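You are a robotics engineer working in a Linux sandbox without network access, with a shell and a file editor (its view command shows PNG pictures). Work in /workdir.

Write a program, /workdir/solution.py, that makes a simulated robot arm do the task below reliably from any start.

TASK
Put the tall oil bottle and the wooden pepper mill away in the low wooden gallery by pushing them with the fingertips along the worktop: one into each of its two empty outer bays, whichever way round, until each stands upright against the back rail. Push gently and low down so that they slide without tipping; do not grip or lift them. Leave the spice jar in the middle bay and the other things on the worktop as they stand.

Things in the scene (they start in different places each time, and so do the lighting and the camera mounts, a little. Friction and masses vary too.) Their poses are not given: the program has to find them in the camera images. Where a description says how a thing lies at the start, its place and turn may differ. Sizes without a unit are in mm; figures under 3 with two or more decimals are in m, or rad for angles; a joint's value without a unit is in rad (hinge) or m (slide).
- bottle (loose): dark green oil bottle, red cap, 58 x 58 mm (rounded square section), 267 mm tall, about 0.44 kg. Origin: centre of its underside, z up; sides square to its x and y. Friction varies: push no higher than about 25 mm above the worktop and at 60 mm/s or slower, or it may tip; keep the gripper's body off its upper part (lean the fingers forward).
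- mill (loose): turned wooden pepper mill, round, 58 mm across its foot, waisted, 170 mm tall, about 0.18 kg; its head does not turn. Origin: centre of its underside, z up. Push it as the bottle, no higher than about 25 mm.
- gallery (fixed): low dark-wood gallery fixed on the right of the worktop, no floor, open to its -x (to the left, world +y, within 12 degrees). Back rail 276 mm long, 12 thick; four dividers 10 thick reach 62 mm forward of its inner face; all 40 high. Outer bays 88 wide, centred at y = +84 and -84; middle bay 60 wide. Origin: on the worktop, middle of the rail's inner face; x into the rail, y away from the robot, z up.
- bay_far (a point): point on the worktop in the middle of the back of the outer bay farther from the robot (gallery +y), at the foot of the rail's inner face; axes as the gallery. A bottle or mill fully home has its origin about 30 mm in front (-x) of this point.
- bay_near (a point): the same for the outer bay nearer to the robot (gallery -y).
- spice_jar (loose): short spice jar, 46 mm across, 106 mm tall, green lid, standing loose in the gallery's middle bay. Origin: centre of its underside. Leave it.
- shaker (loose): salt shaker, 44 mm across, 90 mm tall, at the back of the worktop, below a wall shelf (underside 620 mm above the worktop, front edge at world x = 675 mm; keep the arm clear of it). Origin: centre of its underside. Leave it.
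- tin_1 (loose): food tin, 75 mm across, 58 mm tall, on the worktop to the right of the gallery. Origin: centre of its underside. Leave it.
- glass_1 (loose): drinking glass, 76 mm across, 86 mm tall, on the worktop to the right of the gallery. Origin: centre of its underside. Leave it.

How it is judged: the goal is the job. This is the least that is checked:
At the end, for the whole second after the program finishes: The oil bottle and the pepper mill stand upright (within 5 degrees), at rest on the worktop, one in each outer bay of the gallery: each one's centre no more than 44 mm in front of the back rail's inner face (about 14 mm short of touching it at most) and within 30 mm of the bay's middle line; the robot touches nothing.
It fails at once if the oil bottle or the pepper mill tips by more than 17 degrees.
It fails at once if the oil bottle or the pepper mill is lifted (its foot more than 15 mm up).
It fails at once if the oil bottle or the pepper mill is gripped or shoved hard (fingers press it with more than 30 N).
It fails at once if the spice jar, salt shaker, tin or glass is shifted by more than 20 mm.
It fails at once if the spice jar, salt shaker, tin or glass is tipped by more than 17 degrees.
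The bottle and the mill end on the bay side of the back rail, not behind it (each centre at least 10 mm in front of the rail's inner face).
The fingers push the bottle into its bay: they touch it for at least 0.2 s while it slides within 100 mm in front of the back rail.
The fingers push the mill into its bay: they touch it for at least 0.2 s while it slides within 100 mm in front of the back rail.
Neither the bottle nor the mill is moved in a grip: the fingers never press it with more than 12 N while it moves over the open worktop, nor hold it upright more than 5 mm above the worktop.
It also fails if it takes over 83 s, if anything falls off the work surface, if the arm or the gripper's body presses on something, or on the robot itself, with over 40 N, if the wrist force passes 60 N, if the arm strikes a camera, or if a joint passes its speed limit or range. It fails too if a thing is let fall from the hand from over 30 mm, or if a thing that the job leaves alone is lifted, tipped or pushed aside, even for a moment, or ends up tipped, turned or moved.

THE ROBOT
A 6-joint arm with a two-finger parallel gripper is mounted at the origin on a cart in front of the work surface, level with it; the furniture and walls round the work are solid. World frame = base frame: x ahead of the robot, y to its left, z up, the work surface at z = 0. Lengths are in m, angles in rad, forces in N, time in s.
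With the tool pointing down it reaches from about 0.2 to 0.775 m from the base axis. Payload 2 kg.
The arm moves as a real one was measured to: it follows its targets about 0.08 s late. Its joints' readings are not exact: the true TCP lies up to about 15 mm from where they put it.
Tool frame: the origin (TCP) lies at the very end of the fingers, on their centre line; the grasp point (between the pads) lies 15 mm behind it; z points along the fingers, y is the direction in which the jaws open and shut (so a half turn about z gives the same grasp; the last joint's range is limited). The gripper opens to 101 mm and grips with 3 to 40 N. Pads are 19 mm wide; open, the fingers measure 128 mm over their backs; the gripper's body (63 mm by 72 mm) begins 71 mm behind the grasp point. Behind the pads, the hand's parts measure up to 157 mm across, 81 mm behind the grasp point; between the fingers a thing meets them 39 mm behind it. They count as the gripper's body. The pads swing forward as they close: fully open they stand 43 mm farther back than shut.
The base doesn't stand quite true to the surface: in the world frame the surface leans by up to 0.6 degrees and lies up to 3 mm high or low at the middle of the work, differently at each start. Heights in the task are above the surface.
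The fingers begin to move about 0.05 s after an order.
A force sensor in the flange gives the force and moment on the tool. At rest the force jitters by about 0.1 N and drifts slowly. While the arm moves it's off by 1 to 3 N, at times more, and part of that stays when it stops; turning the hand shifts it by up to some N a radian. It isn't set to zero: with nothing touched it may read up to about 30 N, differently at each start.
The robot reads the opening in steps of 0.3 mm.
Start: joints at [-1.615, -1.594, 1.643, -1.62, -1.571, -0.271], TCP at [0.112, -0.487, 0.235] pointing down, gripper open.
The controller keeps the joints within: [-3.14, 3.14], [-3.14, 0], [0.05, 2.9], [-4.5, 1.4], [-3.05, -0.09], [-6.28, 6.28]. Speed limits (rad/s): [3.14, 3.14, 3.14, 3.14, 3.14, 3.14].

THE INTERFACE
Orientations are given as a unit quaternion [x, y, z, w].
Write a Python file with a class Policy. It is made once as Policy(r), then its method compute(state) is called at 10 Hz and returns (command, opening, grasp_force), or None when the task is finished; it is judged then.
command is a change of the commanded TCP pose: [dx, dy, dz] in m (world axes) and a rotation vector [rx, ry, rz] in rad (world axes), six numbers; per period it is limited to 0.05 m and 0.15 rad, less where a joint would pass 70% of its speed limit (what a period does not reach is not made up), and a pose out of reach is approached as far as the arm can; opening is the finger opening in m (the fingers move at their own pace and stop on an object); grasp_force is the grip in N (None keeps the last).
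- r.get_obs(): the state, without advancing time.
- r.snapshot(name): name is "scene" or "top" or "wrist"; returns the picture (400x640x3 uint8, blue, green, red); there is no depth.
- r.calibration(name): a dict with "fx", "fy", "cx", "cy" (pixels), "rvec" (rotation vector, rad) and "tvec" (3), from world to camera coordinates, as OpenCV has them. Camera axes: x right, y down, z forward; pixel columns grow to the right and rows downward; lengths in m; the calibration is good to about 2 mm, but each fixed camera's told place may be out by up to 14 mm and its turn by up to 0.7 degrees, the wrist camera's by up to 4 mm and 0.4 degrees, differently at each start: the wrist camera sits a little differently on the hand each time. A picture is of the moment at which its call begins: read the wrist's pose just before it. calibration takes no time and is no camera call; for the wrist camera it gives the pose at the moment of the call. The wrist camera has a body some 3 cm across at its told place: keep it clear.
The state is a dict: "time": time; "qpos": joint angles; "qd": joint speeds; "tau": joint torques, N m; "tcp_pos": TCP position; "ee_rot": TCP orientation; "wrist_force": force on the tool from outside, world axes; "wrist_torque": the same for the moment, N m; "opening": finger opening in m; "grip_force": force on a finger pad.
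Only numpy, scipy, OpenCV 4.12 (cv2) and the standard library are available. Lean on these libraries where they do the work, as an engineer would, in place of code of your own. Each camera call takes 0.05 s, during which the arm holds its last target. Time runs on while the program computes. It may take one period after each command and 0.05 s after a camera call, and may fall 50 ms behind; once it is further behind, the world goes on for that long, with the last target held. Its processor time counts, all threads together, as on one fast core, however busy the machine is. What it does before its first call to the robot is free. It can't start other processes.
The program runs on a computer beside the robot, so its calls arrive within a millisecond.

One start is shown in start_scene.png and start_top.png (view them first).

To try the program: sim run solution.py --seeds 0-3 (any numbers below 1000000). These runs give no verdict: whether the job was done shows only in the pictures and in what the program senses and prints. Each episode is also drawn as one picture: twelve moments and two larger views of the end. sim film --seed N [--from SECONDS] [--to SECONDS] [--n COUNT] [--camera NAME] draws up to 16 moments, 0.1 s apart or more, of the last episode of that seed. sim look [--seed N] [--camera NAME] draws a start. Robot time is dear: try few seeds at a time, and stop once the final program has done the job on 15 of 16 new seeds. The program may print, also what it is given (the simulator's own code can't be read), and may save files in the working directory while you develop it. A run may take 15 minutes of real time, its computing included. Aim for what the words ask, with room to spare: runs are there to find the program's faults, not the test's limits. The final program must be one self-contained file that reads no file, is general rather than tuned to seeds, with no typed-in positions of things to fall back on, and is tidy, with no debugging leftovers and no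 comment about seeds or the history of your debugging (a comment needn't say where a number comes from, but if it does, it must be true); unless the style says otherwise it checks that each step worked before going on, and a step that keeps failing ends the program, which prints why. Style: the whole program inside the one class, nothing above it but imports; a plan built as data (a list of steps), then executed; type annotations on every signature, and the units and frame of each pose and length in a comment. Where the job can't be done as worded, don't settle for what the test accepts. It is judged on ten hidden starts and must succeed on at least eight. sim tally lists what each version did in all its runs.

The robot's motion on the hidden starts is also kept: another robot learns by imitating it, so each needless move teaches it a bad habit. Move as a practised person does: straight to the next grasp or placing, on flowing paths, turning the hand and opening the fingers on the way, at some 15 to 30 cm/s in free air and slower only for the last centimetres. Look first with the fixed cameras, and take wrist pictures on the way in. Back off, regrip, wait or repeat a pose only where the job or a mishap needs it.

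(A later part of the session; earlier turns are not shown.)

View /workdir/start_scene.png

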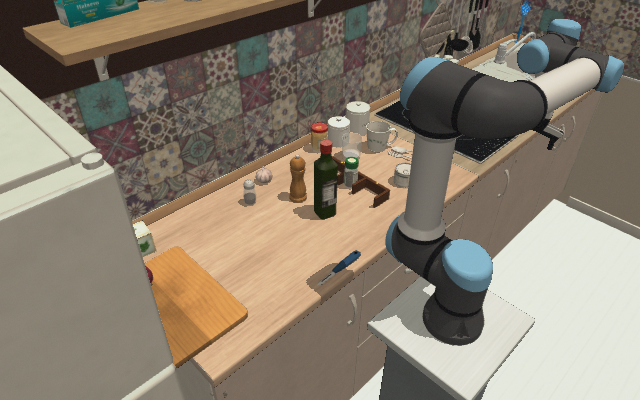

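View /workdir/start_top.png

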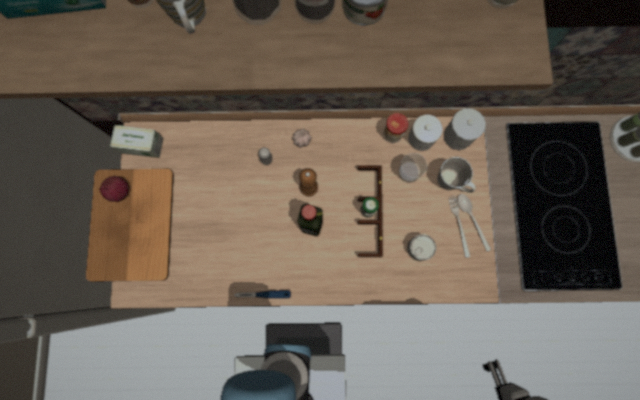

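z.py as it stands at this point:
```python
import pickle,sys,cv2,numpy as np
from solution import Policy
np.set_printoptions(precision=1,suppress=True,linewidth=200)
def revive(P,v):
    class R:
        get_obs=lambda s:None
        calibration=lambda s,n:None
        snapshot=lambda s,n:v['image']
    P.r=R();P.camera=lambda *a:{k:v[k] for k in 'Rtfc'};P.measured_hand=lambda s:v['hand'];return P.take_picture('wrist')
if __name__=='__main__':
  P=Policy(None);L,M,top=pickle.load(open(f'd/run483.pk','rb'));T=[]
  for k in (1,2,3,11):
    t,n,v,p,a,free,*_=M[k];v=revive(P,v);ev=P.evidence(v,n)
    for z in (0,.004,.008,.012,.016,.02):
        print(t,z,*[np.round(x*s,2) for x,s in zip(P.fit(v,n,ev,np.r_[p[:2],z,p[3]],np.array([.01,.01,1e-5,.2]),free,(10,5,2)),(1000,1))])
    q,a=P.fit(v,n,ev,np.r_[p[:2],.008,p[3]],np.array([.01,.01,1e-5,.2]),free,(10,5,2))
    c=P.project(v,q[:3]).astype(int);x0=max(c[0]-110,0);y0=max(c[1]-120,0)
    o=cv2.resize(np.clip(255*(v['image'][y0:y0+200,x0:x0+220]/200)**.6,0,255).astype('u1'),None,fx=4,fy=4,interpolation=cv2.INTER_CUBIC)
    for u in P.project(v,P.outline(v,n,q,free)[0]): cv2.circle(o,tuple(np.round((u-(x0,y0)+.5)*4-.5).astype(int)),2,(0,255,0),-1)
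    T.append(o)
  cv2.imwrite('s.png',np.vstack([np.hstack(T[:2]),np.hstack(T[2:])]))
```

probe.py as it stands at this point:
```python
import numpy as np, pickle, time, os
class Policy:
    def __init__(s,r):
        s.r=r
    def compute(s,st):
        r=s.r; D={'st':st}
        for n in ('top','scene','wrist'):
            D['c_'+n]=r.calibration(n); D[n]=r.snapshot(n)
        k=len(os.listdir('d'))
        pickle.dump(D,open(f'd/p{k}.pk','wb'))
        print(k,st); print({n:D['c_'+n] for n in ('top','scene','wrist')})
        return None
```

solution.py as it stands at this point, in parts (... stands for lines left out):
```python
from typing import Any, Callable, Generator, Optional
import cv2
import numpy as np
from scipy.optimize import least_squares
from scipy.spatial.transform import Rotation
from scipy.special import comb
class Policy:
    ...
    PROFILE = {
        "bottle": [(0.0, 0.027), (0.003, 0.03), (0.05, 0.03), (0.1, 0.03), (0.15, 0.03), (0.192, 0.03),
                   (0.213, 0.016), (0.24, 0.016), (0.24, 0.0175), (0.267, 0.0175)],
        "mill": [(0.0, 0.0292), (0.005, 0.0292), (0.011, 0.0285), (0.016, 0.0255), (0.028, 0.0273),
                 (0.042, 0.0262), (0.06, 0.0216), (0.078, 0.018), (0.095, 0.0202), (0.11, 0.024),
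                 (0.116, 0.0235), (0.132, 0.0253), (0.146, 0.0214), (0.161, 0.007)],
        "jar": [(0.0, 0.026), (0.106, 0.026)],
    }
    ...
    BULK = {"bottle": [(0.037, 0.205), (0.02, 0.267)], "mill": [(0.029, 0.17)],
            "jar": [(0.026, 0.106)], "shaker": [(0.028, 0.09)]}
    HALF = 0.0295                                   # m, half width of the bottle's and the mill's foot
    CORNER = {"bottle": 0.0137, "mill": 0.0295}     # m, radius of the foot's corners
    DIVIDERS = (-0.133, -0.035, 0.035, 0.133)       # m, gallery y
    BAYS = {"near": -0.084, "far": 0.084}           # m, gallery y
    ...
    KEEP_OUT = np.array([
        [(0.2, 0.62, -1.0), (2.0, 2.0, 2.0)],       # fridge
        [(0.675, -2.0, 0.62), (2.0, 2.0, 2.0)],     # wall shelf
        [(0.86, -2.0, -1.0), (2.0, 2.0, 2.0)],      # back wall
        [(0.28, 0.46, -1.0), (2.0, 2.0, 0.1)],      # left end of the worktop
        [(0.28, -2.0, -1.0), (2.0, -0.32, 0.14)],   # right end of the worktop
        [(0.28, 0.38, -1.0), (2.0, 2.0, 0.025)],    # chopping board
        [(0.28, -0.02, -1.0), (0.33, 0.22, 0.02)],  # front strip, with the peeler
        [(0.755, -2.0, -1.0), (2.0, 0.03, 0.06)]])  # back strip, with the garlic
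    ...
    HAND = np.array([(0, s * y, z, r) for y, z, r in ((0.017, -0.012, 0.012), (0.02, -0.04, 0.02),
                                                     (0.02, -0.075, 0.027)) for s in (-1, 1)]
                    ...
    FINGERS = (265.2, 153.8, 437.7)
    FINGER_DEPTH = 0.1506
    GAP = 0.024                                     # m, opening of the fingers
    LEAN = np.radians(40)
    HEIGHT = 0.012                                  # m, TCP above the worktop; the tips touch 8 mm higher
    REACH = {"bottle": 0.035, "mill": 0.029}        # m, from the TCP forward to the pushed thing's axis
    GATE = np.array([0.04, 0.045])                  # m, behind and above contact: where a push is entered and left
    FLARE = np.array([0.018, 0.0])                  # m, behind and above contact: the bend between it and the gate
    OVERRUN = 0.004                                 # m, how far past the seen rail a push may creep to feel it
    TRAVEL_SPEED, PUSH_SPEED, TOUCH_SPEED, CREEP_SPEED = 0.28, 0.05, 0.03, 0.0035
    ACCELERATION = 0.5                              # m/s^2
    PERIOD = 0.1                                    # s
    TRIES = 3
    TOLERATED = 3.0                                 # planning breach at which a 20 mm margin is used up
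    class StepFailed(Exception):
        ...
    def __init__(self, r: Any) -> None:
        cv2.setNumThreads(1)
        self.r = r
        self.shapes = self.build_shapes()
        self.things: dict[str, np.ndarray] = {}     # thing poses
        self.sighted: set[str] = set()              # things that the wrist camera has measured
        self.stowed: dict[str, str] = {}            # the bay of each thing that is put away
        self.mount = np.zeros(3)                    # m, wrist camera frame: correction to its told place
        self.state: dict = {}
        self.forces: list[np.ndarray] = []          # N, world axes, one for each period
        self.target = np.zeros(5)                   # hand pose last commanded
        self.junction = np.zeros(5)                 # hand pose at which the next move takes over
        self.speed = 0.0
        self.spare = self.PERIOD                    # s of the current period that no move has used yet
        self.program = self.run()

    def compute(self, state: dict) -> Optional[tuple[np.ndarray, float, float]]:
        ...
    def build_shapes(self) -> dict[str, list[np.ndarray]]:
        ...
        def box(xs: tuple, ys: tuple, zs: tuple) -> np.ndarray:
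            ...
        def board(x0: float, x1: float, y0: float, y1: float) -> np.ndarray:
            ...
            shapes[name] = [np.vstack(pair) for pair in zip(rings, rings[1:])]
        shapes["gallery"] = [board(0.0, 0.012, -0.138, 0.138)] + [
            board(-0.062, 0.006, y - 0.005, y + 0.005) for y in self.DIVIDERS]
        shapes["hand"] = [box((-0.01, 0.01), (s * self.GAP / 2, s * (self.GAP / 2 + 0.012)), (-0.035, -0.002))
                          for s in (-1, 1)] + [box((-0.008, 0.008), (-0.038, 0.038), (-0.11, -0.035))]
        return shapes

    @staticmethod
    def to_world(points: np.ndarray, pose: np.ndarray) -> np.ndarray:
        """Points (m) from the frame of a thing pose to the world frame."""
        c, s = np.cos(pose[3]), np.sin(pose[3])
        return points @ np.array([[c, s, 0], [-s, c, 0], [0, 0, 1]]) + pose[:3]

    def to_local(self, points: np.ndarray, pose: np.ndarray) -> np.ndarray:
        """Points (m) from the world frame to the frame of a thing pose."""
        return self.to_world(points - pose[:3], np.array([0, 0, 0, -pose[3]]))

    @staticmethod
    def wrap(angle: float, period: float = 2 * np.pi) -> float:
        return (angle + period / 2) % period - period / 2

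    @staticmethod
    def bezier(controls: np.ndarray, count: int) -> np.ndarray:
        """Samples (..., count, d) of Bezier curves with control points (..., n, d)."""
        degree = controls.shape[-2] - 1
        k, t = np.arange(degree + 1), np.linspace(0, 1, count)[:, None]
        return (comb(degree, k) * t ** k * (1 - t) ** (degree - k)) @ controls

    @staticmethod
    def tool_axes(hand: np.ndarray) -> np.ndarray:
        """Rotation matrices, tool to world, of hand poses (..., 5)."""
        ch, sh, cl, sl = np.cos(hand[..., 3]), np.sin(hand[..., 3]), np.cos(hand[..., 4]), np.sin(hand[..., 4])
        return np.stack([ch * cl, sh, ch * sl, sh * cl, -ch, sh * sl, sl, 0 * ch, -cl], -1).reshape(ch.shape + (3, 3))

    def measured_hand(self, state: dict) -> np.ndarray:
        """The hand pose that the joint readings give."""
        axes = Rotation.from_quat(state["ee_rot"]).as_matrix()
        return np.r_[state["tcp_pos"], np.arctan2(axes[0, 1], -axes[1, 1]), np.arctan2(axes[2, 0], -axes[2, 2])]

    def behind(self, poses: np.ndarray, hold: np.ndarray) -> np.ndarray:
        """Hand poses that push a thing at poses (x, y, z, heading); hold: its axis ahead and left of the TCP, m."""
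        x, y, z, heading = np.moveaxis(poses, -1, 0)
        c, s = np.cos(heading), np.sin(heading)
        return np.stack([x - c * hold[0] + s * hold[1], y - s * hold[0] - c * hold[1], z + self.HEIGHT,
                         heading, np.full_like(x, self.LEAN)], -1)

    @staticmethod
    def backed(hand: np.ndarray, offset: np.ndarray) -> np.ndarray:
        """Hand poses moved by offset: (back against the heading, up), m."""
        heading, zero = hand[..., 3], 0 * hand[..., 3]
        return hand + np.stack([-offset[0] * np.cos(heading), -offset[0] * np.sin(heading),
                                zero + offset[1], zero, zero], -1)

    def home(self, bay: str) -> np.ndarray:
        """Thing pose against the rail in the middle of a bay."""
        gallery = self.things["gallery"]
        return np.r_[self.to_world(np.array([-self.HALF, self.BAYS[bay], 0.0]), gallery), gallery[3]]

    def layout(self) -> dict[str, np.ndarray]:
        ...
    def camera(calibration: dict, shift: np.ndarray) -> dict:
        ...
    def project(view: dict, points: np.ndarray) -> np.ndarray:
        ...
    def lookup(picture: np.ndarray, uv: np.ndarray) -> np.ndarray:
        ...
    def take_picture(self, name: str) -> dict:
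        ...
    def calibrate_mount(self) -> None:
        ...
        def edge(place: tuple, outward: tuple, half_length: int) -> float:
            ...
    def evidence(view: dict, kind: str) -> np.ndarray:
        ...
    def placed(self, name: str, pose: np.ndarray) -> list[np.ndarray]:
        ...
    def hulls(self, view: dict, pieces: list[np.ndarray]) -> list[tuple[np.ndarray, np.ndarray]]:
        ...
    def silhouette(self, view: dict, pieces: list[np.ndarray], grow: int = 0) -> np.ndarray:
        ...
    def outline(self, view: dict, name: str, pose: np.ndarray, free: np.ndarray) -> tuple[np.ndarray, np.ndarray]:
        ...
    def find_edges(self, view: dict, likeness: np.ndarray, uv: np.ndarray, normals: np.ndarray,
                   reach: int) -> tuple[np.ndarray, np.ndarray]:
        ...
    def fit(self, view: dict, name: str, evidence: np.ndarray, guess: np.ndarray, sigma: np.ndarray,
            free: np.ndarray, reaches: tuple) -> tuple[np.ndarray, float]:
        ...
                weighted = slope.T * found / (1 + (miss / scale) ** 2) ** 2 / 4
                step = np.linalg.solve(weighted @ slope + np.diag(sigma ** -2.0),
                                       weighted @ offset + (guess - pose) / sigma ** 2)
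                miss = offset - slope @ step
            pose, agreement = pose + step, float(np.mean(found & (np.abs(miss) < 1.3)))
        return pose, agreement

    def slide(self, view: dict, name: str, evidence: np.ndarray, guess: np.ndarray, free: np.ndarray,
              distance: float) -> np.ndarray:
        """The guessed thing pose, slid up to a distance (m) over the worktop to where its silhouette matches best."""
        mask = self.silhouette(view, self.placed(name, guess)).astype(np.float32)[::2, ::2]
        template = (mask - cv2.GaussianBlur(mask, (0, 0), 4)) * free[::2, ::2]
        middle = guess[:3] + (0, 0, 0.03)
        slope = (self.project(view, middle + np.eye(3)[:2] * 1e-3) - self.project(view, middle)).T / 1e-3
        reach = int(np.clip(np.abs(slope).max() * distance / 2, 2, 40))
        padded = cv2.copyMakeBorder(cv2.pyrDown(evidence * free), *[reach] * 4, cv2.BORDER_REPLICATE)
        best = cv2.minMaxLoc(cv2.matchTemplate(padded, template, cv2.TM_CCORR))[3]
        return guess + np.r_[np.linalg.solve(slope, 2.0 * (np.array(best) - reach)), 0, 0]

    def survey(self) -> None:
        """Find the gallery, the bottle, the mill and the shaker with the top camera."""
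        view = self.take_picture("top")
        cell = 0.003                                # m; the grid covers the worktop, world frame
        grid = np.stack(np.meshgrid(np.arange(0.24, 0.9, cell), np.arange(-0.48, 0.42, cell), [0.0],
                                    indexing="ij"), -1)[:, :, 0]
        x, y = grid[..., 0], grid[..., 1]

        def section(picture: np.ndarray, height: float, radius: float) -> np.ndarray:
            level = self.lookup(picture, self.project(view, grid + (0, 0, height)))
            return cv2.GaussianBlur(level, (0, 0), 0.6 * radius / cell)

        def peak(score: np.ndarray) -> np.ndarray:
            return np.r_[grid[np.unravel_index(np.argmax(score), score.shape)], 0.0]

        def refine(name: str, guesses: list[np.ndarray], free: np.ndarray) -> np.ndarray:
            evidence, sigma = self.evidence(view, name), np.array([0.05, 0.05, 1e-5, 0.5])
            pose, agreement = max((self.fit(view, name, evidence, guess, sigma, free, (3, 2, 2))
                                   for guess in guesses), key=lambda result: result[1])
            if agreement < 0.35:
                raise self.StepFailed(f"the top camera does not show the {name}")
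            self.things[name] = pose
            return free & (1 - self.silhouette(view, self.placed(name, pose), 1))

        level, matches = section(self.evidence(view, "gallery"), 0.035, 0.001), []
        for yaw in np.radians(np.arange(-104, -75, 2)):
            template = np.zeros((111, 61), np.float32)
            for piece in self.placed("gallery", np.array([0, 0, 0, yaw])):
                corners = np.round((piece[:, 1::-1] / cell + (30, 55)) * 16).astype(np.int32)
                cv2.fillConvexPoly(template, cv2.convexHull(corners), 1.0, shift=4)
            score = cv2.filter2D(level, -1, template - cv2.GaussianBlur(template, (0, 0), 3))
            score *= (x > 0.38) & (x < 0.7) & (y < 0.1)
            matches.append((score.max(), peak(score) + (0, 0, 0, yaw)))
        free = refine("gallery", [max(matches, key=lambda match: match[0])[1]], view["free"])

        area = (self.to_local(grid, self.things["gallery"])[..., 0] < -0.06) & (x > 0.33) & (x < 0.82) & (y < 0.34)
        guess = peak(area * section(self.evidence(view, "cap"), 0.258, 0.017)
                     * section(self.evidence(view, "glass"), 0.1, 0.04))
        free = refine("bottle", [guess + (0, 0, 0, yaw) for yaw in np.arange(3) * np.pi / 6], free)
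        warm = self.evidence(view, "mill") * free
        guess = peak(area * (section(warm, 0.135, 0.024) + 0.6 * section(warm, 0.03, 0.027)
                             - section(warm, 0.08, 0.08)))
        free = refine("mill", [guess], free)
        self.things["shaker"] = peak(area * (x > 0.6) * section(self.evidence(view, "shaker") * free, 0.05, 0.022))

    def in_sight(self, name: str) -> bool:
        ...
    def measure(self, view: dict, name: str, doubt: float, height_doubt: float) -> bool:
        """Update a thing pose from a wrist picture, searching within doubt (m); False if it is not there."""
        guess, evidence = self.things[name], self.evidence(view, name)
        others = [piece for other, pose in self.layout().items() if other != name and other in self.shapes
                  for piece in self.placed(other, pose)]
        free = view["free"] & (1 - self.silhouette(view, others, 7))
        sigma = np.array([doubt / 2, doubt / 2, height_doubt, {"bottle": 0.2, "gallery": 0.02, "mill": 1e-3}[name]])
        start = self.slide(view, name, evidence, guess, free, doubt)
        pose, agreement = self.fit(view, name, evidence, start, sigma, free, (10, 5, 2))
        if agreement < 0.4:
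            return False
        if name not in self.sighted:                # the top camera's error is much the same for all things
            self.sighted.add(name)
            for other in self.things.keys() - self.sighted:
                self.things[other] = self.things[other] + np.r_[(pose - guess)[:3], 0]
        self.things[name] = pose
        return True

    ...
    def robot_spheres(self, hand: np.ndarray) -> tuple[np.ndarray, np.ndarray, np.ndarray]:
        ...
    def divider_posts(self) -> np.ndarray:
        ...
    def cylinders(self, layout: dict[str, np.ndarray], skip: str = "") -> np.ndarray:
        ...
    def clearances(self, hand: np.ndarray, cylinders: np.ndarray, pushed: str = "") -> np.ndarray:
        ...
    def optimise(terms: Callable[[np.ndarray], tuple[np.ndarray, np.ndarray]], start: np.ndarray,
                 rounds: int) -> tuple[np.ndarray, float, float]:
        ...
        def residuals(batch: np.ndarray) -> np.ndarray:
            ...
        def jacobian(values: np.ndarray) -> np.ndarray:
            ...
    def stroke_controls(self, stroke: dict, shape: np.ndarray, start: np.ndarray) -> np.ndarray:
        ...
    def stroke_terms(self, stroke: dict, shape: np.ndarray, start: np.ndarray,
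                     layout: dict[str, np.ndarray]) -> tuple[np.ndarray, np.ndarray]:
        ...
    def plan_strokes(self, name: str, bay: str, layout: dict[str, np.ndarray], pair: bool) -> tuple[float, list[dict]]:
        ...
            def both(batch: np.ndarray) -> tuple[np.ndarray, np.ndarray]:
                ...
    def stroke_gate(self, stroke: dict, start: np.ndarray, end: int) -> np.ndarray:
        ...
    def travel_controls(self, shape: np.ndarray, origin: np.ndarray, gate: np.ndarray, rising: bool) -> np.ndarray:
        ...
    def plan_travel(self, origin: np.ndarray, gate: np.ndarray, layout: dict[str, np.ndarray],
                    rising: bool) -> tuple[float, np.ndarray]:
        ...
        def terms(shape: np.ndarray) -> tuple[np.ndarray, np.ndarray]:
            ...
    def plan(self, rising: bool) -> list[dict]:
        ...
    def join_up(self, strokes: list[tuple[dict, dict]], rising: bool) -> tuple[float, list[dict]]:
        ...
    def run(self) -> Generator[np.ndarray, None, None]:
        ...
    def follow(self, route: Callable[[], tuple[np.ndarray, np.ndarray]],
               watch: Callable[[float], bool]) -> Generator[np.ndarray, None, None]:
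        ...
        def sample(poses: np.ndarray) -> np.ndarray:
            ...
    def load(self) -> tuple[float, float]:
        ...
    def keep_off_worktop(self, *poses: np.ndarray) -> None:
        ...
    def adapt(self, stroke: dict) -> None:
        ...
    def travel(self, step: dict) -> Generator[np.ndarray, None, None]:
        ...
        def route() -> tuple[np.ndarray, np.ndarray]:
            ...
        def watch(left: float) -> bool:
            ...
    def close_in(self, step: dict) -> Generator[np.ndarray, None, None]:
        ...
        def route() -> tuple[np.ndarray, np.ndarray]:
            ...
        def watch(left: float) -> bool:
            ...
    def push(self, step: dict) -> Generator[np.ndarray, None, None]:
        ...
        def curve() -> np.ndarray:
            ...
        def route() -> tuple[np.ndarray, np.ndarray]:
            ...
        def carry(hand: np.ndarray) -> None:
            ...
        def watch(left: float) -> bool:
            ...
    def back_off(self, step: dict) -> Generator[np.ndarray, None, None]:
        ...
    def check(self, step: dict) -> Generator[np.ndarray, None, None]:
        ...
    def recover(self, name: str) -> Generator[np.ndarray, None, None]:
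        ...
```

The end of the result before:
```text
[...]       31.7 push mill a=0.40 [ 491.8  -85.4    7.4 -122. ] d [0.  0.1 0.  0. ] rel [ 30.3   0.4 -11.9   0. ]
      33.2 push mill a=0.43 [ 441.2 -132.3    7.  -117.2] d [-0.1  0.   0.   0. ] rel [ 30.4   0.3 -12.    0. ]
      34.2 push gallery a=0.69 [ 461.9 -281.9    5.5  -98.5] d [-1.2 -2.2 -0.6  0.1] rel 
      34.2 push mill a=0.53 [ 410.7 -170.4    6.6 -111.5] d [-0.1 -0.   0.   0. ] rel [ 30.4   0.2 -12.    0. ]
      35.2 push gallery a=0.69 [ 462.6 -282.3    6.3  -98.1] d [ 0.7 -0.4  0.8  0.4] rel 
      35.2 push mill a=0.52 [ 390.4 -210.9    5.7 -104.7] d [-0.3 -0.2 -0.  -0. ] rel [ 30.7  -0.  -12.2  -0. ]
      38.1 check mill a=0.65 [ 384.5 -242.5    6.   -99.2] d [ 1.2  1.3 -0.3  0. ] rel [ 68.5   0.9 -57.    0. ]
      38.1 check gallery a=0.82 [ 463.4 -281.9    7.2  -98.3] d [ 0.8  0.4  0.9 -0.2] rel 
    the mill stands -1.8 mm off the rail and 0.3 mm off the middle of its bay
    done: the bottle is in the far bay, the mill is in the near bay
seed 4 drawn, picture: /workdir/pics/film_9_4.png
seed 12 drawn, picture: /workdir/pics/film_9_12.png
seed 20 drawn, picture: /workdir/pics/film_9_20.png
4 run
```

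```bash
cd /workdir; cat > z2.py <<'E'
import pickle,sys,cv2,numpy as np
from solution import Policy
from z import revive
P=Policy(None);T=[];E=[]
for tag,ts in ((8082,(19.3,28.4)),(7508,(3.9,12.9)),(5409,(20.2,30.3))):
    L,M,top=pickle.load(open(f'd/run{tag}.pk','rb'))
    for t,n,v,p,a,free,*_ in M:
        if n=='mill' and min(abs(t-x) for x in ts)<.08:
            v=revive(P,v);ev=P.evidence(v,n);o=np.clip(v['image']*1.4,0,255).astype('u1');e=cv2.applyColorMap(np.clip((v['log'][2]-v['log'][0]+.2)*300,0,255).astype('u1'),cv2.COLORMAP_TURBO)
            pts,nr=P.outline(v,n,p,free);uv=P.project(v,pts);ins=(P.silhouette(v,P.placed(n,p))&free)>0
            off,f=P.find_edges(v,np.clip(ev/np.percentile(ev[ins],60),0,1),uv,nr,2)
            print(tag,t,np.percentile(ev[ins],60),f.mean(),len(f))
            for u,x,y in zip(uv,off,f): cv2.circle(o,tuple(np.round(u).astype(int)),1,(255,0,0) if not y else (0,255,0) if abs(x)<1.3 else (0,0,255),-1)
            T.append(cv2.resize(np.vstack([o[:280,180:420],e[:280,180:420]]),None,fx=1.4,fy=1.4))
cv2.imwrite('s.png',np.hstack(T))
E
python3 z2.py
```

View /workdir/s.png

```text
8082 19.2583 0.5 0.6642857142857143 280
8082 28.4083 0.5 0.7386934673366834 199
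7508 3.9 0.3841974 0.8095238095238095 294
7508 12.9 0.40092757 0.8168316831683168 202
5409 20.175 0.5 0.7915194346289752 283
5409 30.275 0.5 0.7061611374407583 211
```

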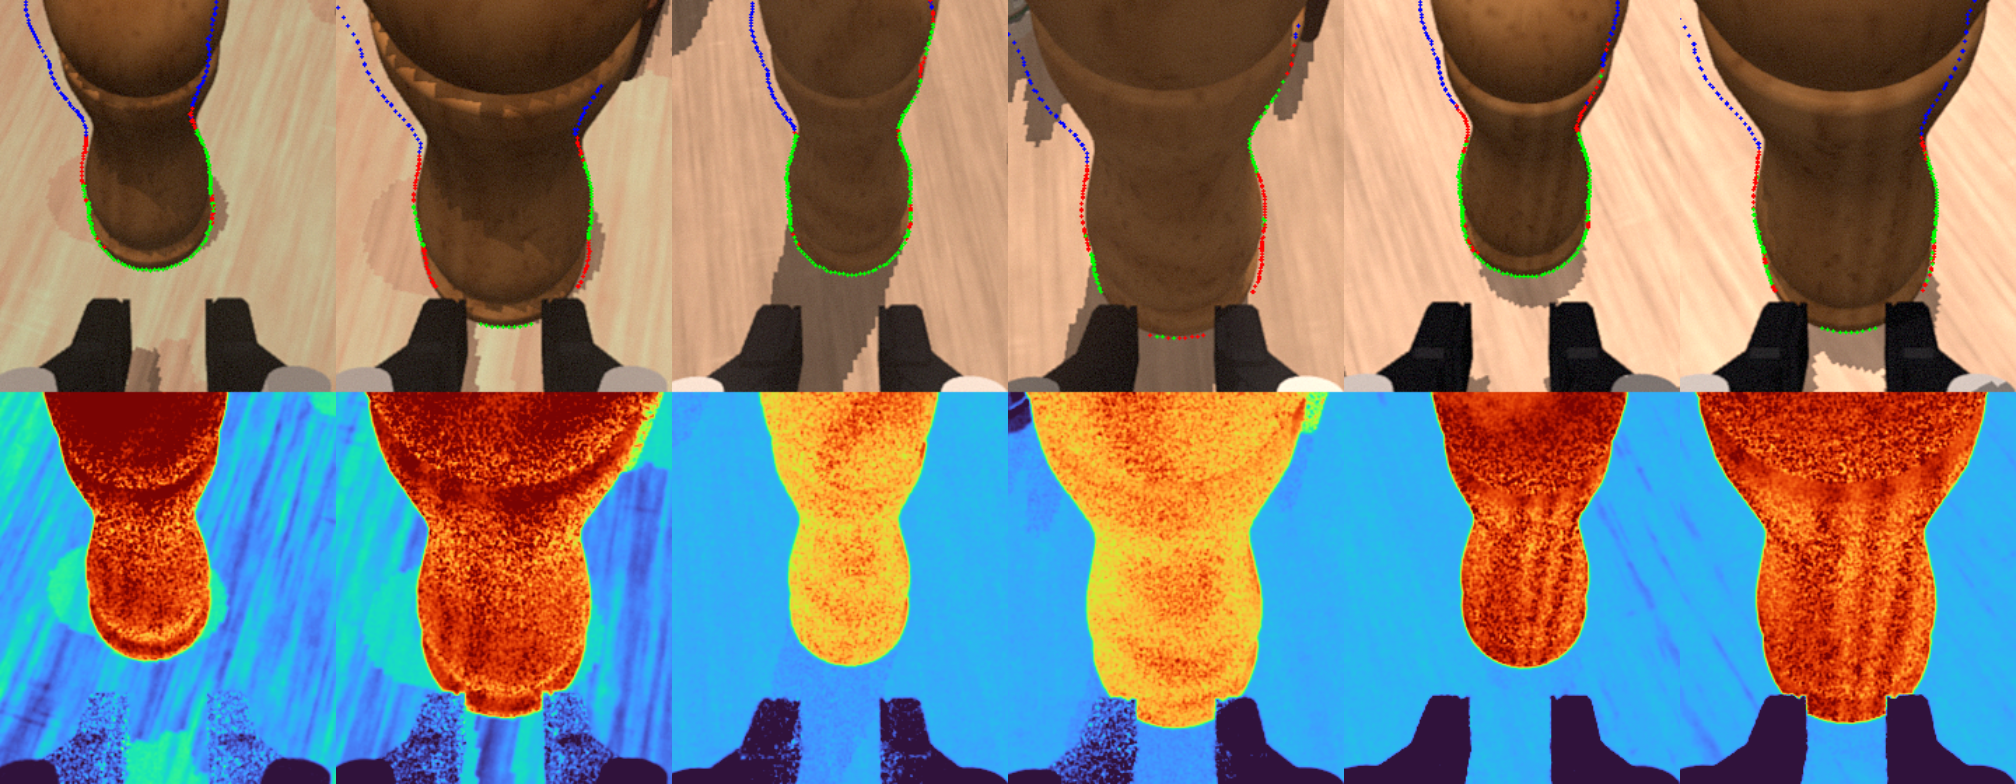

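```bash
cd /workdir; python3 - <<'E'
s=open('solution.py').read()
def rep(a,b):
    global s
    assert a in s,a
    s=s.replace(a,b)
a=s.index("    def fit(");b=s.index("    def slide(")
s=s[:a]+'''    @staticmethod
    def tilted(view: dict, tilt: np.ndarray) -> dict:
        """The view as it is if the hand leans otherwise than told: tilt about world x and y (rad), at the TCP."""
        turned = view["R"] @ cv2.Rodrigues(np.r_[tilt, 0.0])[0]
        return {**view, "R": turned, "t": view["t"] + (view["R"] - turned) @ view["hand"][:3]}

    def fit(self, view: dict, name: str, evidence: np.ndarray, guess: np.ndarray, sigma: np.ndarray,
            free: np.ndarray, reaches: tuple) -> tuple[np.ndarray, float]:
        """Make a thing's outline meet the picture's edges; returns the result and the share of the outline that does.

        guess, its doubt sigma and the result are a thing pose followed by the view's tilt (rad).
        reaches are the search distances (pixels) of the successive rounds.
        """
        inside = (self.silhouette(self.tilted(view, guess[4:]), self.placed(name, guess)) & free) > 0
        if inside.sum() < 100:
            return guess, 0.0
        likeness = np.clip(evidence / max(float(np.percentile(evidence[inside], 60)), 0.08), 0, 1)
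        pose, agreement = guess, 0.0
        for reach in reaches:
            points, normals = self.outline(self.tilted(view, pose[4:]), name, pose, free)
            if len(points) < 25:
                return guess, 0.0
            own = self.to_local(points, pose)
            uv, *nudged = (self.project(self.tilted(view, p[4:]), self.to_world(own, p))
                           for p in pose + 1e-5 * np.eye(7, 6, -1))
            slope = ((np.array(nudged) - uv) * normals).sum(2).T / 1e-5
            offset, found = self.find_edges(view, likeness, uv, normals, reach)
            step, miss = np.zeros(6), offset
            for scale in np.geomspace(reach, 0.9, 8):
                weighted = slope.T * found / (1 + (miss / scale) ** 2) ** 2 / 4
                step = np.linalg.solve(weighted @ slope + np.diag(sigma ** -2.0),
                                       weighted @ offset + (guess - pose) / sigma ** 2)
                miss = offset - slope @ step
            pose, agreement = pose + step, float(np.mean(found & (np.abs(miss) < 1.3)))
        return pose, agreement

'''+s[b:]
rep('''np.array([0.05, 0.05, 1e-5, 0.5])
            pose, agreement = max((self.fit(view, name, evidence, guess, sigma''','''np.array([0.05, 0.05, 1e-5, 0.5, 1e-5, 1e-5])
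            pose, agreement = max((self.fit(view, name, evidence, np.r_[guess, 0, 0], sigma''')
rep('''            self.things[name] = pose
            return free''','''            self.things[name] = pose[:4]
            return free''')
rep('''        free = view["free"] & (1 - self.silhouette(view, others, 7))
        sigma = np.array([doubt / 2, doubt / 2, height_doubt, {"bottle": 0.2, "gallery": 0.02, "mill": 1e-3}[name]])
        start = self.slide(view, name, evidence, guess, free, doubt)
        pose, agreement = self.fit(view, name, evidence, start, sigma, free, (10, 5, 2))
        if agreement < 0.4:
            return False
''','''        level = self.tilted(view, self.tilt)
        free = view["free"] & (1 - self.silhouette(level, others, 7))
        turn_doubt = {"bottle": 0.2, "gallery": 0.02, "mill": 1e-3}[name]
        tilt_doubt = 0.008 if self.sighted else 0.02
        sigma = np.array([doubt / 2, doubt / 2, height_doubt, turn_doubt, tilt_doubt, tilt_doubt])
        start = np.r_[self.slide(level, name, evidence, guess, free, doubt), self.tilt]
        result, agreement = self.fit(view, name, evidence, start, sigma, free, (10, 5, 3, 2))
        if agreement < 0.4:
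            return False
        pose, self.tilt = result[:4], result[4:]
''')
rep('''        self.state: dict = {}''','''        self.tilt = np.zeros(2)                     # rad, world x and y: correction to the hand's told lean
        self.state: dict = {}''')
rep("(x < 0.82) & (y < 0.34)","(x < 0.82) & (y < 0.3)")
rep('''(section(warm, 0.135, 0.024) + 0.6 * section(warm, 0.03, 0.027)
                             - section(warm, 0.08, 0.08)))''','''(np.minimum(section(warm, 0.135, 0.024), 2 * section(warm, 0.04, 0.027))
                             - section(warm, 0.135, 0.08)))''')
open('solution.py','w').write(s)
s=open('wrap.txt').read()
rep("p,a=s.last","p,a=s.last;tl=p[4:]*57.3;p=p[:4]");rep("a={a:.2f}\",","a={a:.2f}\",tl,");rep("for k,v in view.items() if k!='log'}","for k,v in s.tilted(view,s.tilt).items() if k!='log'}|{'R0':view['R'],'t0':view['t']}")
rep("s.tag=None;","s.tag=None;s.top={};")
open('wrap.txt','w').write(s)
E
sim run probe.py --seeds 25 >/dev/null; ls -t d | head -1
cat > z3.py <<'E'
import pickle,sys,cv2,numpy as np
from solution import Policy
from z import revive
np.set_printoptions(precision=1,suppress=True,linewidth=200)
for tag in sys.argv[1:]:
    P=Policy(None);L,M,top=pickle.load(open(f'd/run{tag}.pk','rb'));print(tag,{k:round(1000*v,1) for k,v in top.items() if k[0]=='z'})
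    f=P.fit
    def fit(*a): P.last=f(*a);return P.last
    P.fit=fit;prev={}
    for t,n,v,p,a,free,th,d,hd in M:
        if 'R0' in v: v={**v,'R':v['R0'],'t':v['t0']}
        v=revive(P,v);P.things=th
        for k in prev: P.things[k][2]=prev[k]
        if hd<1e-3 and d<.01: P.things[n][2]=prev['gallery']*.5+prev[n]*.5
        P.measure(v,n,d,hd);q,b=P.last;prev[n]=P.things[n][2]
        print(f'  {t:.1f} {n} {hd} a {a:.2f}>{b:.2f}',p*(1000,1000,1000,57.3),q*(1000,1000,1000,57.3,57.3,57.3))
E
python3 z3.py 483 8082 7508 5409
```

```text
p37.pk
483 {}
  2.2 gallery 0.006 a 0.92>0.92 [ 526.1 -214.4   10.   -79.8] [ 524.2 -212.1    9.   -79.7   -0.7   -0.6]
  3.4 bottle 0.006 a 0.73>0.93 [469.9 107.   23.7  26. ] [471.3 106.6  15.6  27.3   0.7  -0.3]
  3.9 bottle 0.006 a 0.81>0.99 [470.5 111.   14.2  27.6] [471.1 108.4  10.6  27.6   1.2  -0.4]
  5.5 bottle 0.0001 a 0.75>0.94 [475.2  97.6  14.  -68.9] [475.1  96.2   9.8 -68.7   1.3  -0.4]
  6.3 bottle 0.0001 a 0.72>1.00 [479.   58.2  13.5 -81.8] [478.7  56.7   9.4 -81.7   1.3  -0.4]
  7.8 bottle 0.0001 a 0.71>0.98 [467.4 -11.4  12.6 -93.7] [467.2 -12.6   9.2 -93.9   1.4  -0.4]
  9.2 bottle 0.0001 a 0.83>0.96 [447.5 -78.4  11.7 -93.3] [447.5 -79.4   9.1 -93.    1.4  -0.4]
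  10.3 gallery 0.004 a 0.95>0.99 [ 524.9 -210.     7.9  -79.3] [ 525.  -210.3    7.9  -79.9    1.2   -0.4]
  10.3 bottle 0.0001 a 0.89>0.92 [ 436.4 -126.    11.1  -87.8] [ 436.9 -126.8    8.5  -87.1    1.2   -0.4]
  11.2 gallery 0.004 a 0.93>0.93 [ 525.4 -211.    10.1  -80. ] [ 525.4 -210.9    7.3  -79.8    1.1   -0.4]
  11.2 bottle 0.0001 a 0.93>0.93 [ 433.8 -168.3    8.6  -82.2] [ 434.  -168.5    7.9  -81.6    1.    -0.4]
  13.5 bottle 0.002 a 0.94>0.95 [ 438.1 -197.1    8.1  -80.3] [ 438.  -197.5    9.1  -80.2    0.9   -0.4]
  13.5 gallery 0.003 a 0.99>0.99 [ 525.8 -210.9    7.8  -80.1] [ 525.6 -211.1    7.9  -79.8    0.8   -0.5]
  15.5 mill 0.006 a 0.91>0.93 [623.5 161.9   7.4   3.4] [623.4 161.6   7.6   3.4   0.3  -0.2]
  17.2 mill 0.0001 a 0.82>0.91 [620.2 140.3   7.4 -97.3] [620.5 140.3   7.7 -97.3  -0.1  -0.3]
  18.2 mill 0.0001 a 0.78>0.93 [612.3  96.6   7.5 -95.9] [612.5  96.6   7.8 -95.9  -0.3  -0.4]
  19.6 mill 0.0001 a 0.75>0.93 [603.   27.7   7.6 -92.9] [603.2  27.8   7.8 -92.9  -0.4  -0.5]
  21.1 mill 0.0001 a 0.78>0.93 [598.2 -41.6   7.6 -89.1] [598.4 -41.6   7.8 -89.1  -0.5  -0.5]
  22.1 gallery 0.004 a 0.97>1.00 [ 524.2 -209.6    2.9  -80.2] [ 524.2 -209.6    2.9  -80.    -0.4   -0.7]
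  22.1 mill 0.0001 a 0.71>0.88 [598.1 -91.    7.7 -85.9] [598.6 -92.2   5.4 -85.9  -0.3  -0.6]
  23.1 gallery 0.004 a 0.92>0.96 [ 525.1 -209.9    5.2  -79.9] [ 525.  -210.     5.1  -79.8   -0.3   -0.7]
  23.1 mill 0.0001 a 0.48>0.83 [ 599.4 -136.7    3.4  -82.9] [ 600.1 -136.5    5.3  -82.9   -0.5   -0.6]
  25.7 mill 0.002 a 0.73>0.92 [ 603.6 -166.4    7.3  -80.4] [ 603.1 -165.7    7.3  -80.4   -0.5   -0.6]
  25.7 gallery 0.003 a 0.97>1.00 [ 525.6 -209.3    5.7  -80. ] [ 525.  -209.1    5.4  -79.8   -0.4   -0.8]
8082 {'zbottle': np.float64(8.5), 'zmill': np.float64(9.5)}
  2.2 gallery 0.008 a 0.95>0.99 [ 603.  -202.1   13.7  -99.6] [ 598.7 -198.7   13.4  -99.6   -0.7   -0.7]
  4.0 bottle 0.0001 a 0.50>0.46 [514.9 146.9  13.7  27.5] [532.9 142.4  13.7  46.1   0.6  -1. ]
  4.3 bottle 0.006 a 0.85>0.92 [515.1 147.2   8.3  32.3] [514.3 146.2   7.8  32.7   0.7  -0.9]
  9.2 bottle 0.006 a 0.98>1.00 [515.3 146.7   7.3  32.2] [514.6 146.1   7.7  32.6   0.7  -0.8]
  10.8 bottle 0.0001 a 0.93>0.73 [519.9 130.4   7.6 -61.5] [519.7 131.1  10.6 -60.7   0.8  -0.8]
  11.4 bottle 0.0001 a 0.86>0.74 [525.5 106.4   8.2 -66.3] [525.4 107.4  12.  -65.8   0.8  -0.7]
  12.8 bottle 0.0001 a 0.82>0.69 [535.   37.4   9.6 -77.7] [535.3  38.2  12.7 -77.2   0.9  -0.6]
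  14.3 bottle 0.0001 a 0.79>0.71 [536.4 -32.7  11.1 -85.7] [536.7 -32.2  13.1 -85.2   0.9  -0.5]
  15.3 gallery 0.004 a 0.91>0.92 [ 601.4 -197.5    8.7  -99.7] [ 601.5 -197.5    9.9  -99.5    1.    -0.4]
  15.3 bottle 0.0001 a 0.73>0.79 [533.6 -82.6  12.2 -90.1] [533.4 -83.1  11.5 -90.    1.   -0.3]
  16.3 gallery 0.004 a 0.94>0.94 [ 601.6 -198.2    9.6  -99.9] [ 601.6 -198.1   10.5  -99.8    1.    -0.5]
  16.3 bottle 0.0001 a 0.85>0.81 [ 527.9 -126.2    8.6  -92.9] [ 528.  -125.7   11.   -92.9    1.    -0.4]
  18.1 bottle 0.002 a 0.95>0.99 [ 524.2 -153.5    9.   -94.4] [ 523.9 -154.1   10.   -94.2    1.1   -0.5]
  18.1 gallery 0.003 a 0.97>0.97 [ 601.8 -198.     9.3  -99.9] [ 601.5 -198.3    9.9  -99.8    0.9   -0.7]
  19.3 mill 0.006 a 0.46>0.95 [637.5  17.4  13.8 -10. ] [636.4  15.3  10.2 -10.    1.1  -1.7]
  25.3 mill 0.006 a 0.45>0.95 [637.4  17.   13.1 -10. ] [636.7  15.4  10.3 -10.    0.9  -1.9]
  27.1 mill 0.0001 a 0.38>0.90 [648.1  -1.5  12.8 -71.7] [648.7  -1.9  10.1 -71.7   0.8  -2.1]
  28.4 mill 0.0001 a 0.36>0.94 [675.9 -59.2  11.8 -78.6] [676.7 -59.4  10.  -78.6   0.5  -2.2]
  29.3 mill 0.002 a 0.46>0.95 [677.5 -61.1  12.  -78.6] [676.5 -62.1  10.6 -78.6   0.6  -2. ]
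  30.2 mill 0.006 a 0.51>0.98 [677.5 -60.3  13.8 -78.6] [676.  -61.9  10.5 -78.6   0.6  -2.1]
  36.1 mill 0.006 a 0.49>0.97 [677.5 -60.5  13.8 -78.6] [676.4 -62.   10.6 -78.6   0.6  -2.1]
  37.8 gallery 0.004 a 0.98>0.98 [ 601.1 -197.4    6.3 -100. ] [ 600.6 -198.    10.2  -99.9    0.6   -2. ]
  37.8 mill 0.0001 a 0.40>0.96 [682.  -78.7  13.1 -80.7] [682.6 -79.3  10.4 -80.7   0.4  -2.2]
  38.4 gallery 0.004 a 0.99>0.95 [ 601.6 -197.4    7.   -99.7] [ 601.4 -197.6   10.3  -99.3    0.4   -1.9]
  38.4 mill 0.0001 a 0.41>0.98 [ 688.1 -107.6   10.8  -82.9] [ 689.  -107.9   10.3  -82.9    0.3   -2.1]
  39.4 gallery 0.004 a 0.94>0.96 [ 601.7 -197.7    9.   -99.8] [ 601.5 -198.1   10.2  -99.4    0.3   -1.8]
  39.4 mill 0.0001 a 0.43>0.96 [ 693.  -152.5    8.6  -85.5] [ 693.3 -151.9   10.3  -85.5    0.1   -2.1]
  42.3 mill 0.002 a 0.58>0.91 [ 690.3 -183.5    9.4  -89.8] [ 688.5 -183.    11.1  -89.8    0.    -2.1]
  42.3 gallery 0.003 a 1.00>0.98 [ 602.  -197.2    8.9  -99.8] [ 600.6 -197.6   10.   -99.4    0.1   -1.6]
7508 {'zmill': np.float64(3.9), 'zbottle': np.float64(6.7)}
  2.2 gallery 0.008 a 0.95>0.97 [ 487.  -218.2   15.2  -89.7] [ 482.7 -215.2    7.8  -89.6   -0.7   -1.1]
  3.5 mill 0.0001 a 0.43>0.46 [435.5  49.5  15.2  -1.9] [433.7  52.8  15.2  -1.9  -0.9  -0.7]
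  3.9 mill 0.006 a 0.69>0.76 [434.7  46.3   5.   -1.9] [433.6  44.9   4.4  -1.9   0.2  -1.1]
  9.2 mill 0.006 a 0.74>0.92 [434.6  45.7   3.8  -1.9] [433.6  43.9   5.2  -1.9   1.2  -1.3]
  10.9 mill 0.0001 a 0.57>0.94 [432.3  27.6   4.5 -99.1] [432.9  27.8   6.5 -99.1   1.5  -1.5]
  11.4 mill 0.0001 a 0.54>0.84 [427.9   4.4   5.8 -98.7] [428.3   4.3   7.1 -98.7   1.5  -1.5]
  12.9 mill 0.0001 a 0.34>0.87 [416.3 -62.5   9.2 -96.9] [416.7 -64.1   7.4 -96.9   1.4  -1.6]
  13.9 gallery 0.004 a 0.76>0.95 [ 484.7 -217.     5.3  -90.6] [ 484.5 -216.7    5.8  -89.7    1.3   -1.7]
  13.9 mill 0.0001 a 0.32>1.00 [ 409.6 -110.6   11.5  -94.8] [ 410.  -113.6    6.6  -94.8    1.3   -1.6]
  14.8 mill 0.002 a 0.69>1.00 [ 409.3 -114.2    7.5  -94.8] [ 408.7 -117.     6.4  -94.8    1.4   -1.4]
  15.8 mill 0.006 a 0.81>0.99 [ 409.4 -115.2    5.   -94.8] [ 408.4 -117.1    6.6  -94.8    1.4   -1.5]
  21.0 mill 0.006 a 0.75>0.98 [ 409.3 -115.5    4.7  -94.8] [ 408.6 -117.1    6.7  -94.8    1.5   -1.5]
  22.6 gallery 0.004 a 0.82>0.93 [ 484.8 -217.5    5.4  -90.5] [ 484.8 -216.9    5.6  -89.7    1.2   -1.7]
  22.6 mill 0.0001 a 0.60>0.89 [ 407.  -134.9    4.9  -95.8] [ 407.6 -135.     6.1  -95.8    1.2   -1.5]
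  23.1 gallery 0.004 a 0.71>0.94 [ 485.1 -217.6    5.5  -90.2] [ 485.  -217.2    5.1  -89.6    0.9   -1.8]
  23.1 mill 0.0001 a 0.57>0.97 [ 404.4 -154.3    5.1  -94.4] [ 405.  -154.4    5.7  -94.4    1.    -1.5]
  25.9 mill 0.002 a 0.66>0.93 [ 401.9 -189.4    5.5  -90.3] [ 401.4 -189.6    7.6  -90.3    1.1   -1.3]
  25.9 gallery 0.003 a 0.89>1.00 [ 485.5 -217.5    6.3  -90.4] [ 484.9 -217.6    5.6  -89.7    0.8   -1.5]
  27.7 bottle 0.006 a 0.98>1.00 [650.6  39.1   7.8   4.1] [649.3  37.9   7.9   4.7   0.9  -1.5]
  32.8 bottle 0.006 a 1.00>1.00 [650.7  38.4   5.8   4.4] [649.6  37.5   6.7   4.9   0.9  -1.4]
  34.5 bottle 0.0001 a 0.87>1.00 [646.8  21.    5.9 -89.8] [646.9  20.8   6.2 -89.4   1.   -1.4]
  35.1 bottle 0.0001 a 0.89>1.00 [636.8  -7.6   5.9 -95.3] [636.8  -7.8   5.9 -94.9   1.1  -1.4]
  36.6 bottle 0.0001 a 0.87>1.00 [ 604.9  -70.5    6.  -100. ] [604.9 -70.8   5.8 -99.6   1.1  -1.4]
  37.6 gallery 0.004 a 1.00>1.00 [ 487.3 -213.2    5.7  -90.3] [ 483.5 -216.6    5.4  -90.3    1.1   -1.4]
  37.6 bottle 0.0001 a 0.87>1.00 [ 582.8 -114.8    6.1  -97.9] [ 582.8 -115.2    5.6  -97.5    1.2   -1.4]
  38.6 gallery 0.004 a 0.84>0.99 [ 484.6 -216.5    2.7  -90.2] [ 484.7 -216.5    6.2  -89.8    1.1   -1.5]
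  38.6 bottle 0.0001 a 0.84>0.91 [ 572.  -155.5    5.7  -94. ] [ 572.  -155.7    5.9  -93.4    1.1   -1.5]
  41.0 bottle 0.002 a 0.91>0.98 [ 569.4 -187.5    3.8  -91.1] [ 568.5 -187.6    6.9  -90.6    1.1   -1.5]
  41.0 gallery 0.003 a 0.89>1.00 [ 485.3 -215.7    4.8  -90.2] [ 484.3 -216.6    7.4  -89.6    0.9   -1.5]
5409 {'zbottle': np.float64(6.4), 'zmill': np.float64(8.2)}
  2.5 gallery 0.008 a 0.92>0.96 [ 463.  -285.3   10.9  -97.6] [ 460.4 -285.1    9.2  -97.6   -0.1   -0.8]
  2.9 bottle 0.0001 a 0.76>0.98 [528.2 -37.2  10.9  58.3] [524.1 -36.4  10.9  58.5  -0.5  -1.2]
  3.9 bottle 0.006 a 0.95>0.99 [526.8 -34.8   8.9  57.7] [525.2 -35.2   6.9  58.    0.4  -1.6]
  9.4 bottle 0.006 a 1.00>1.00 [526.9 -35.2   8.1  57.6] [525.8 -35.5   6.4  57.9   0.5  -1.6]
  11.2 bottle 0.0001 a 0.84>1.00 [539.  -46.8   8.4 -43.7] [539.1 -46.8   7.8 -43.2   0.5  -1.5]
  12.0 bottle 0.0001 a 0.83>1.00 [556.3 -75.2   8.9 -62.4] [556.4 -75.3   8.5 -62.    0.6  -1.4]
  13.5 bottle 0.0001 a 0.77>0.98 [ 566.2 -140.8    9.7  -82.9] [ 566.1 -141.2    8.8  -82.5    0.7   -1.4]
  14.5 gallery 0.004 a 0.64>0.83 [ 464.2 -278.1    3.6  -97.6] [ 463.3 -279.3    8.6  -97.7    0.7   -1.6]
  14.5 bottle 0.0001 a 0.82>0.94 [ 562.5 -190.3   10.2  -91.2] [ 562.3 -190.9    8.7  -90.6    0.8   -1.6]
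  15.5 gallery 0.004 a 0.78>0.91 [ 462.6 -280.7    5.3  -97.8] [ 462.7 -280.6    8.4  -97.7    0.7   -1.6]
  15.5 bottle 0.0001 a 0.88>0.98 [ 556.2 -232.7    4.   -95.5] [ 556.7 -231.7    8.6  -95.3    0.8   -1.6]
  18.1 bottle 0.002 a 0.89>0.97 [ 550.1 -264.3    5.7  -98. ] [ 549.7 -264.1    8.4  -97.5    0.9   -1.7]
  18.1 gallery 0.003 a 0.85>0.95 [ 463.1 -279.7    6.1  -98.6] [ 462.4 -280.9    8.6  -97.6    0.7   -1.7]
  20.2 mill 0.006 a 0.58>0.96 [678.7  83.    8.7  -1.1] [677.4  82.9   8.2  -1.1  -0.1  -1.5]
  25.2 mill 0.006 a 0.61>0.95 [678.6  83.    8.8  -1.1] [677.6  83.    8.   -1.1  -0.5  -1.4]
  27.0 mill 0.0001 a 0.41>0.95 [ 664.8   65.2    8.7 -113.4] [ 665.3   65.     8.3 -113.4   -0.8   -1.5]
  28.8 mill 0.0001 a 0.41>0.95 [ 600.3    3.1    8.2 -121.1] [ 600.8    2.9    8.4 -121.1   -1.    -1.4]
  30.3 mill 0.0001 a 0.42>0.92 [ 546.1  -41.7    7.8 -123.2] [ 546.6  -41.7    8.5 -123.2   -1.1   -1.3]
  31.7 mill 0.0001 a 0.40>0.81 [ 491.8  -85.4    7.4 -122. ] [ 492.4  -85.5    8.5 -122.    -1.2   -1.4]
  33.2 mill 0.0001 a 0.43>0.77 [ 441.2 -132.3    7.  -117.2] [ 441.8 -132.2    8.5 -117.2   -1.3   -1.4]
  34.2 gallery 0.004 a 0.69>0.98 [ 461.9 -281.9    5.5  -98.5] [ 461.8 -281.2    3.1  -97.6   -1.2   -1.6]
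  34.2 mill 0.0001 a 0.53>0.99 [ 410.7 -170.4    6.6 -111.5] [ 411.2 -170.6    5.8 -111.5   -1.2   -1.5]
  35.2 gallery 0.004 a 0.69>0.99 [ 462.6 -282.3    6.3  -98.1] [ 462.4 -282.1    3.7  -97.6   -1.3   -1.8]
  35.2 mill 0.0001 a 0.52>0.98 [ 390.4 -210.9    5.7 -104.7] [ 391.1 -211.2    4.8 -104.7   -1.3   -1.5]
  38.1 mill 0.002 a 0.65>0.94 [ 384.5 -242.5    6.   -99.2] [ 383.3 -241.3    5.6  -99.2   -1.2   -1.6]
  38.1 gallery 0.003 a 0.82>1.00 [ 463.4 -281.9    7.2  -98.3] [ 462.  -280.9    4.1  -97.5   -1.1   -1.7]
```

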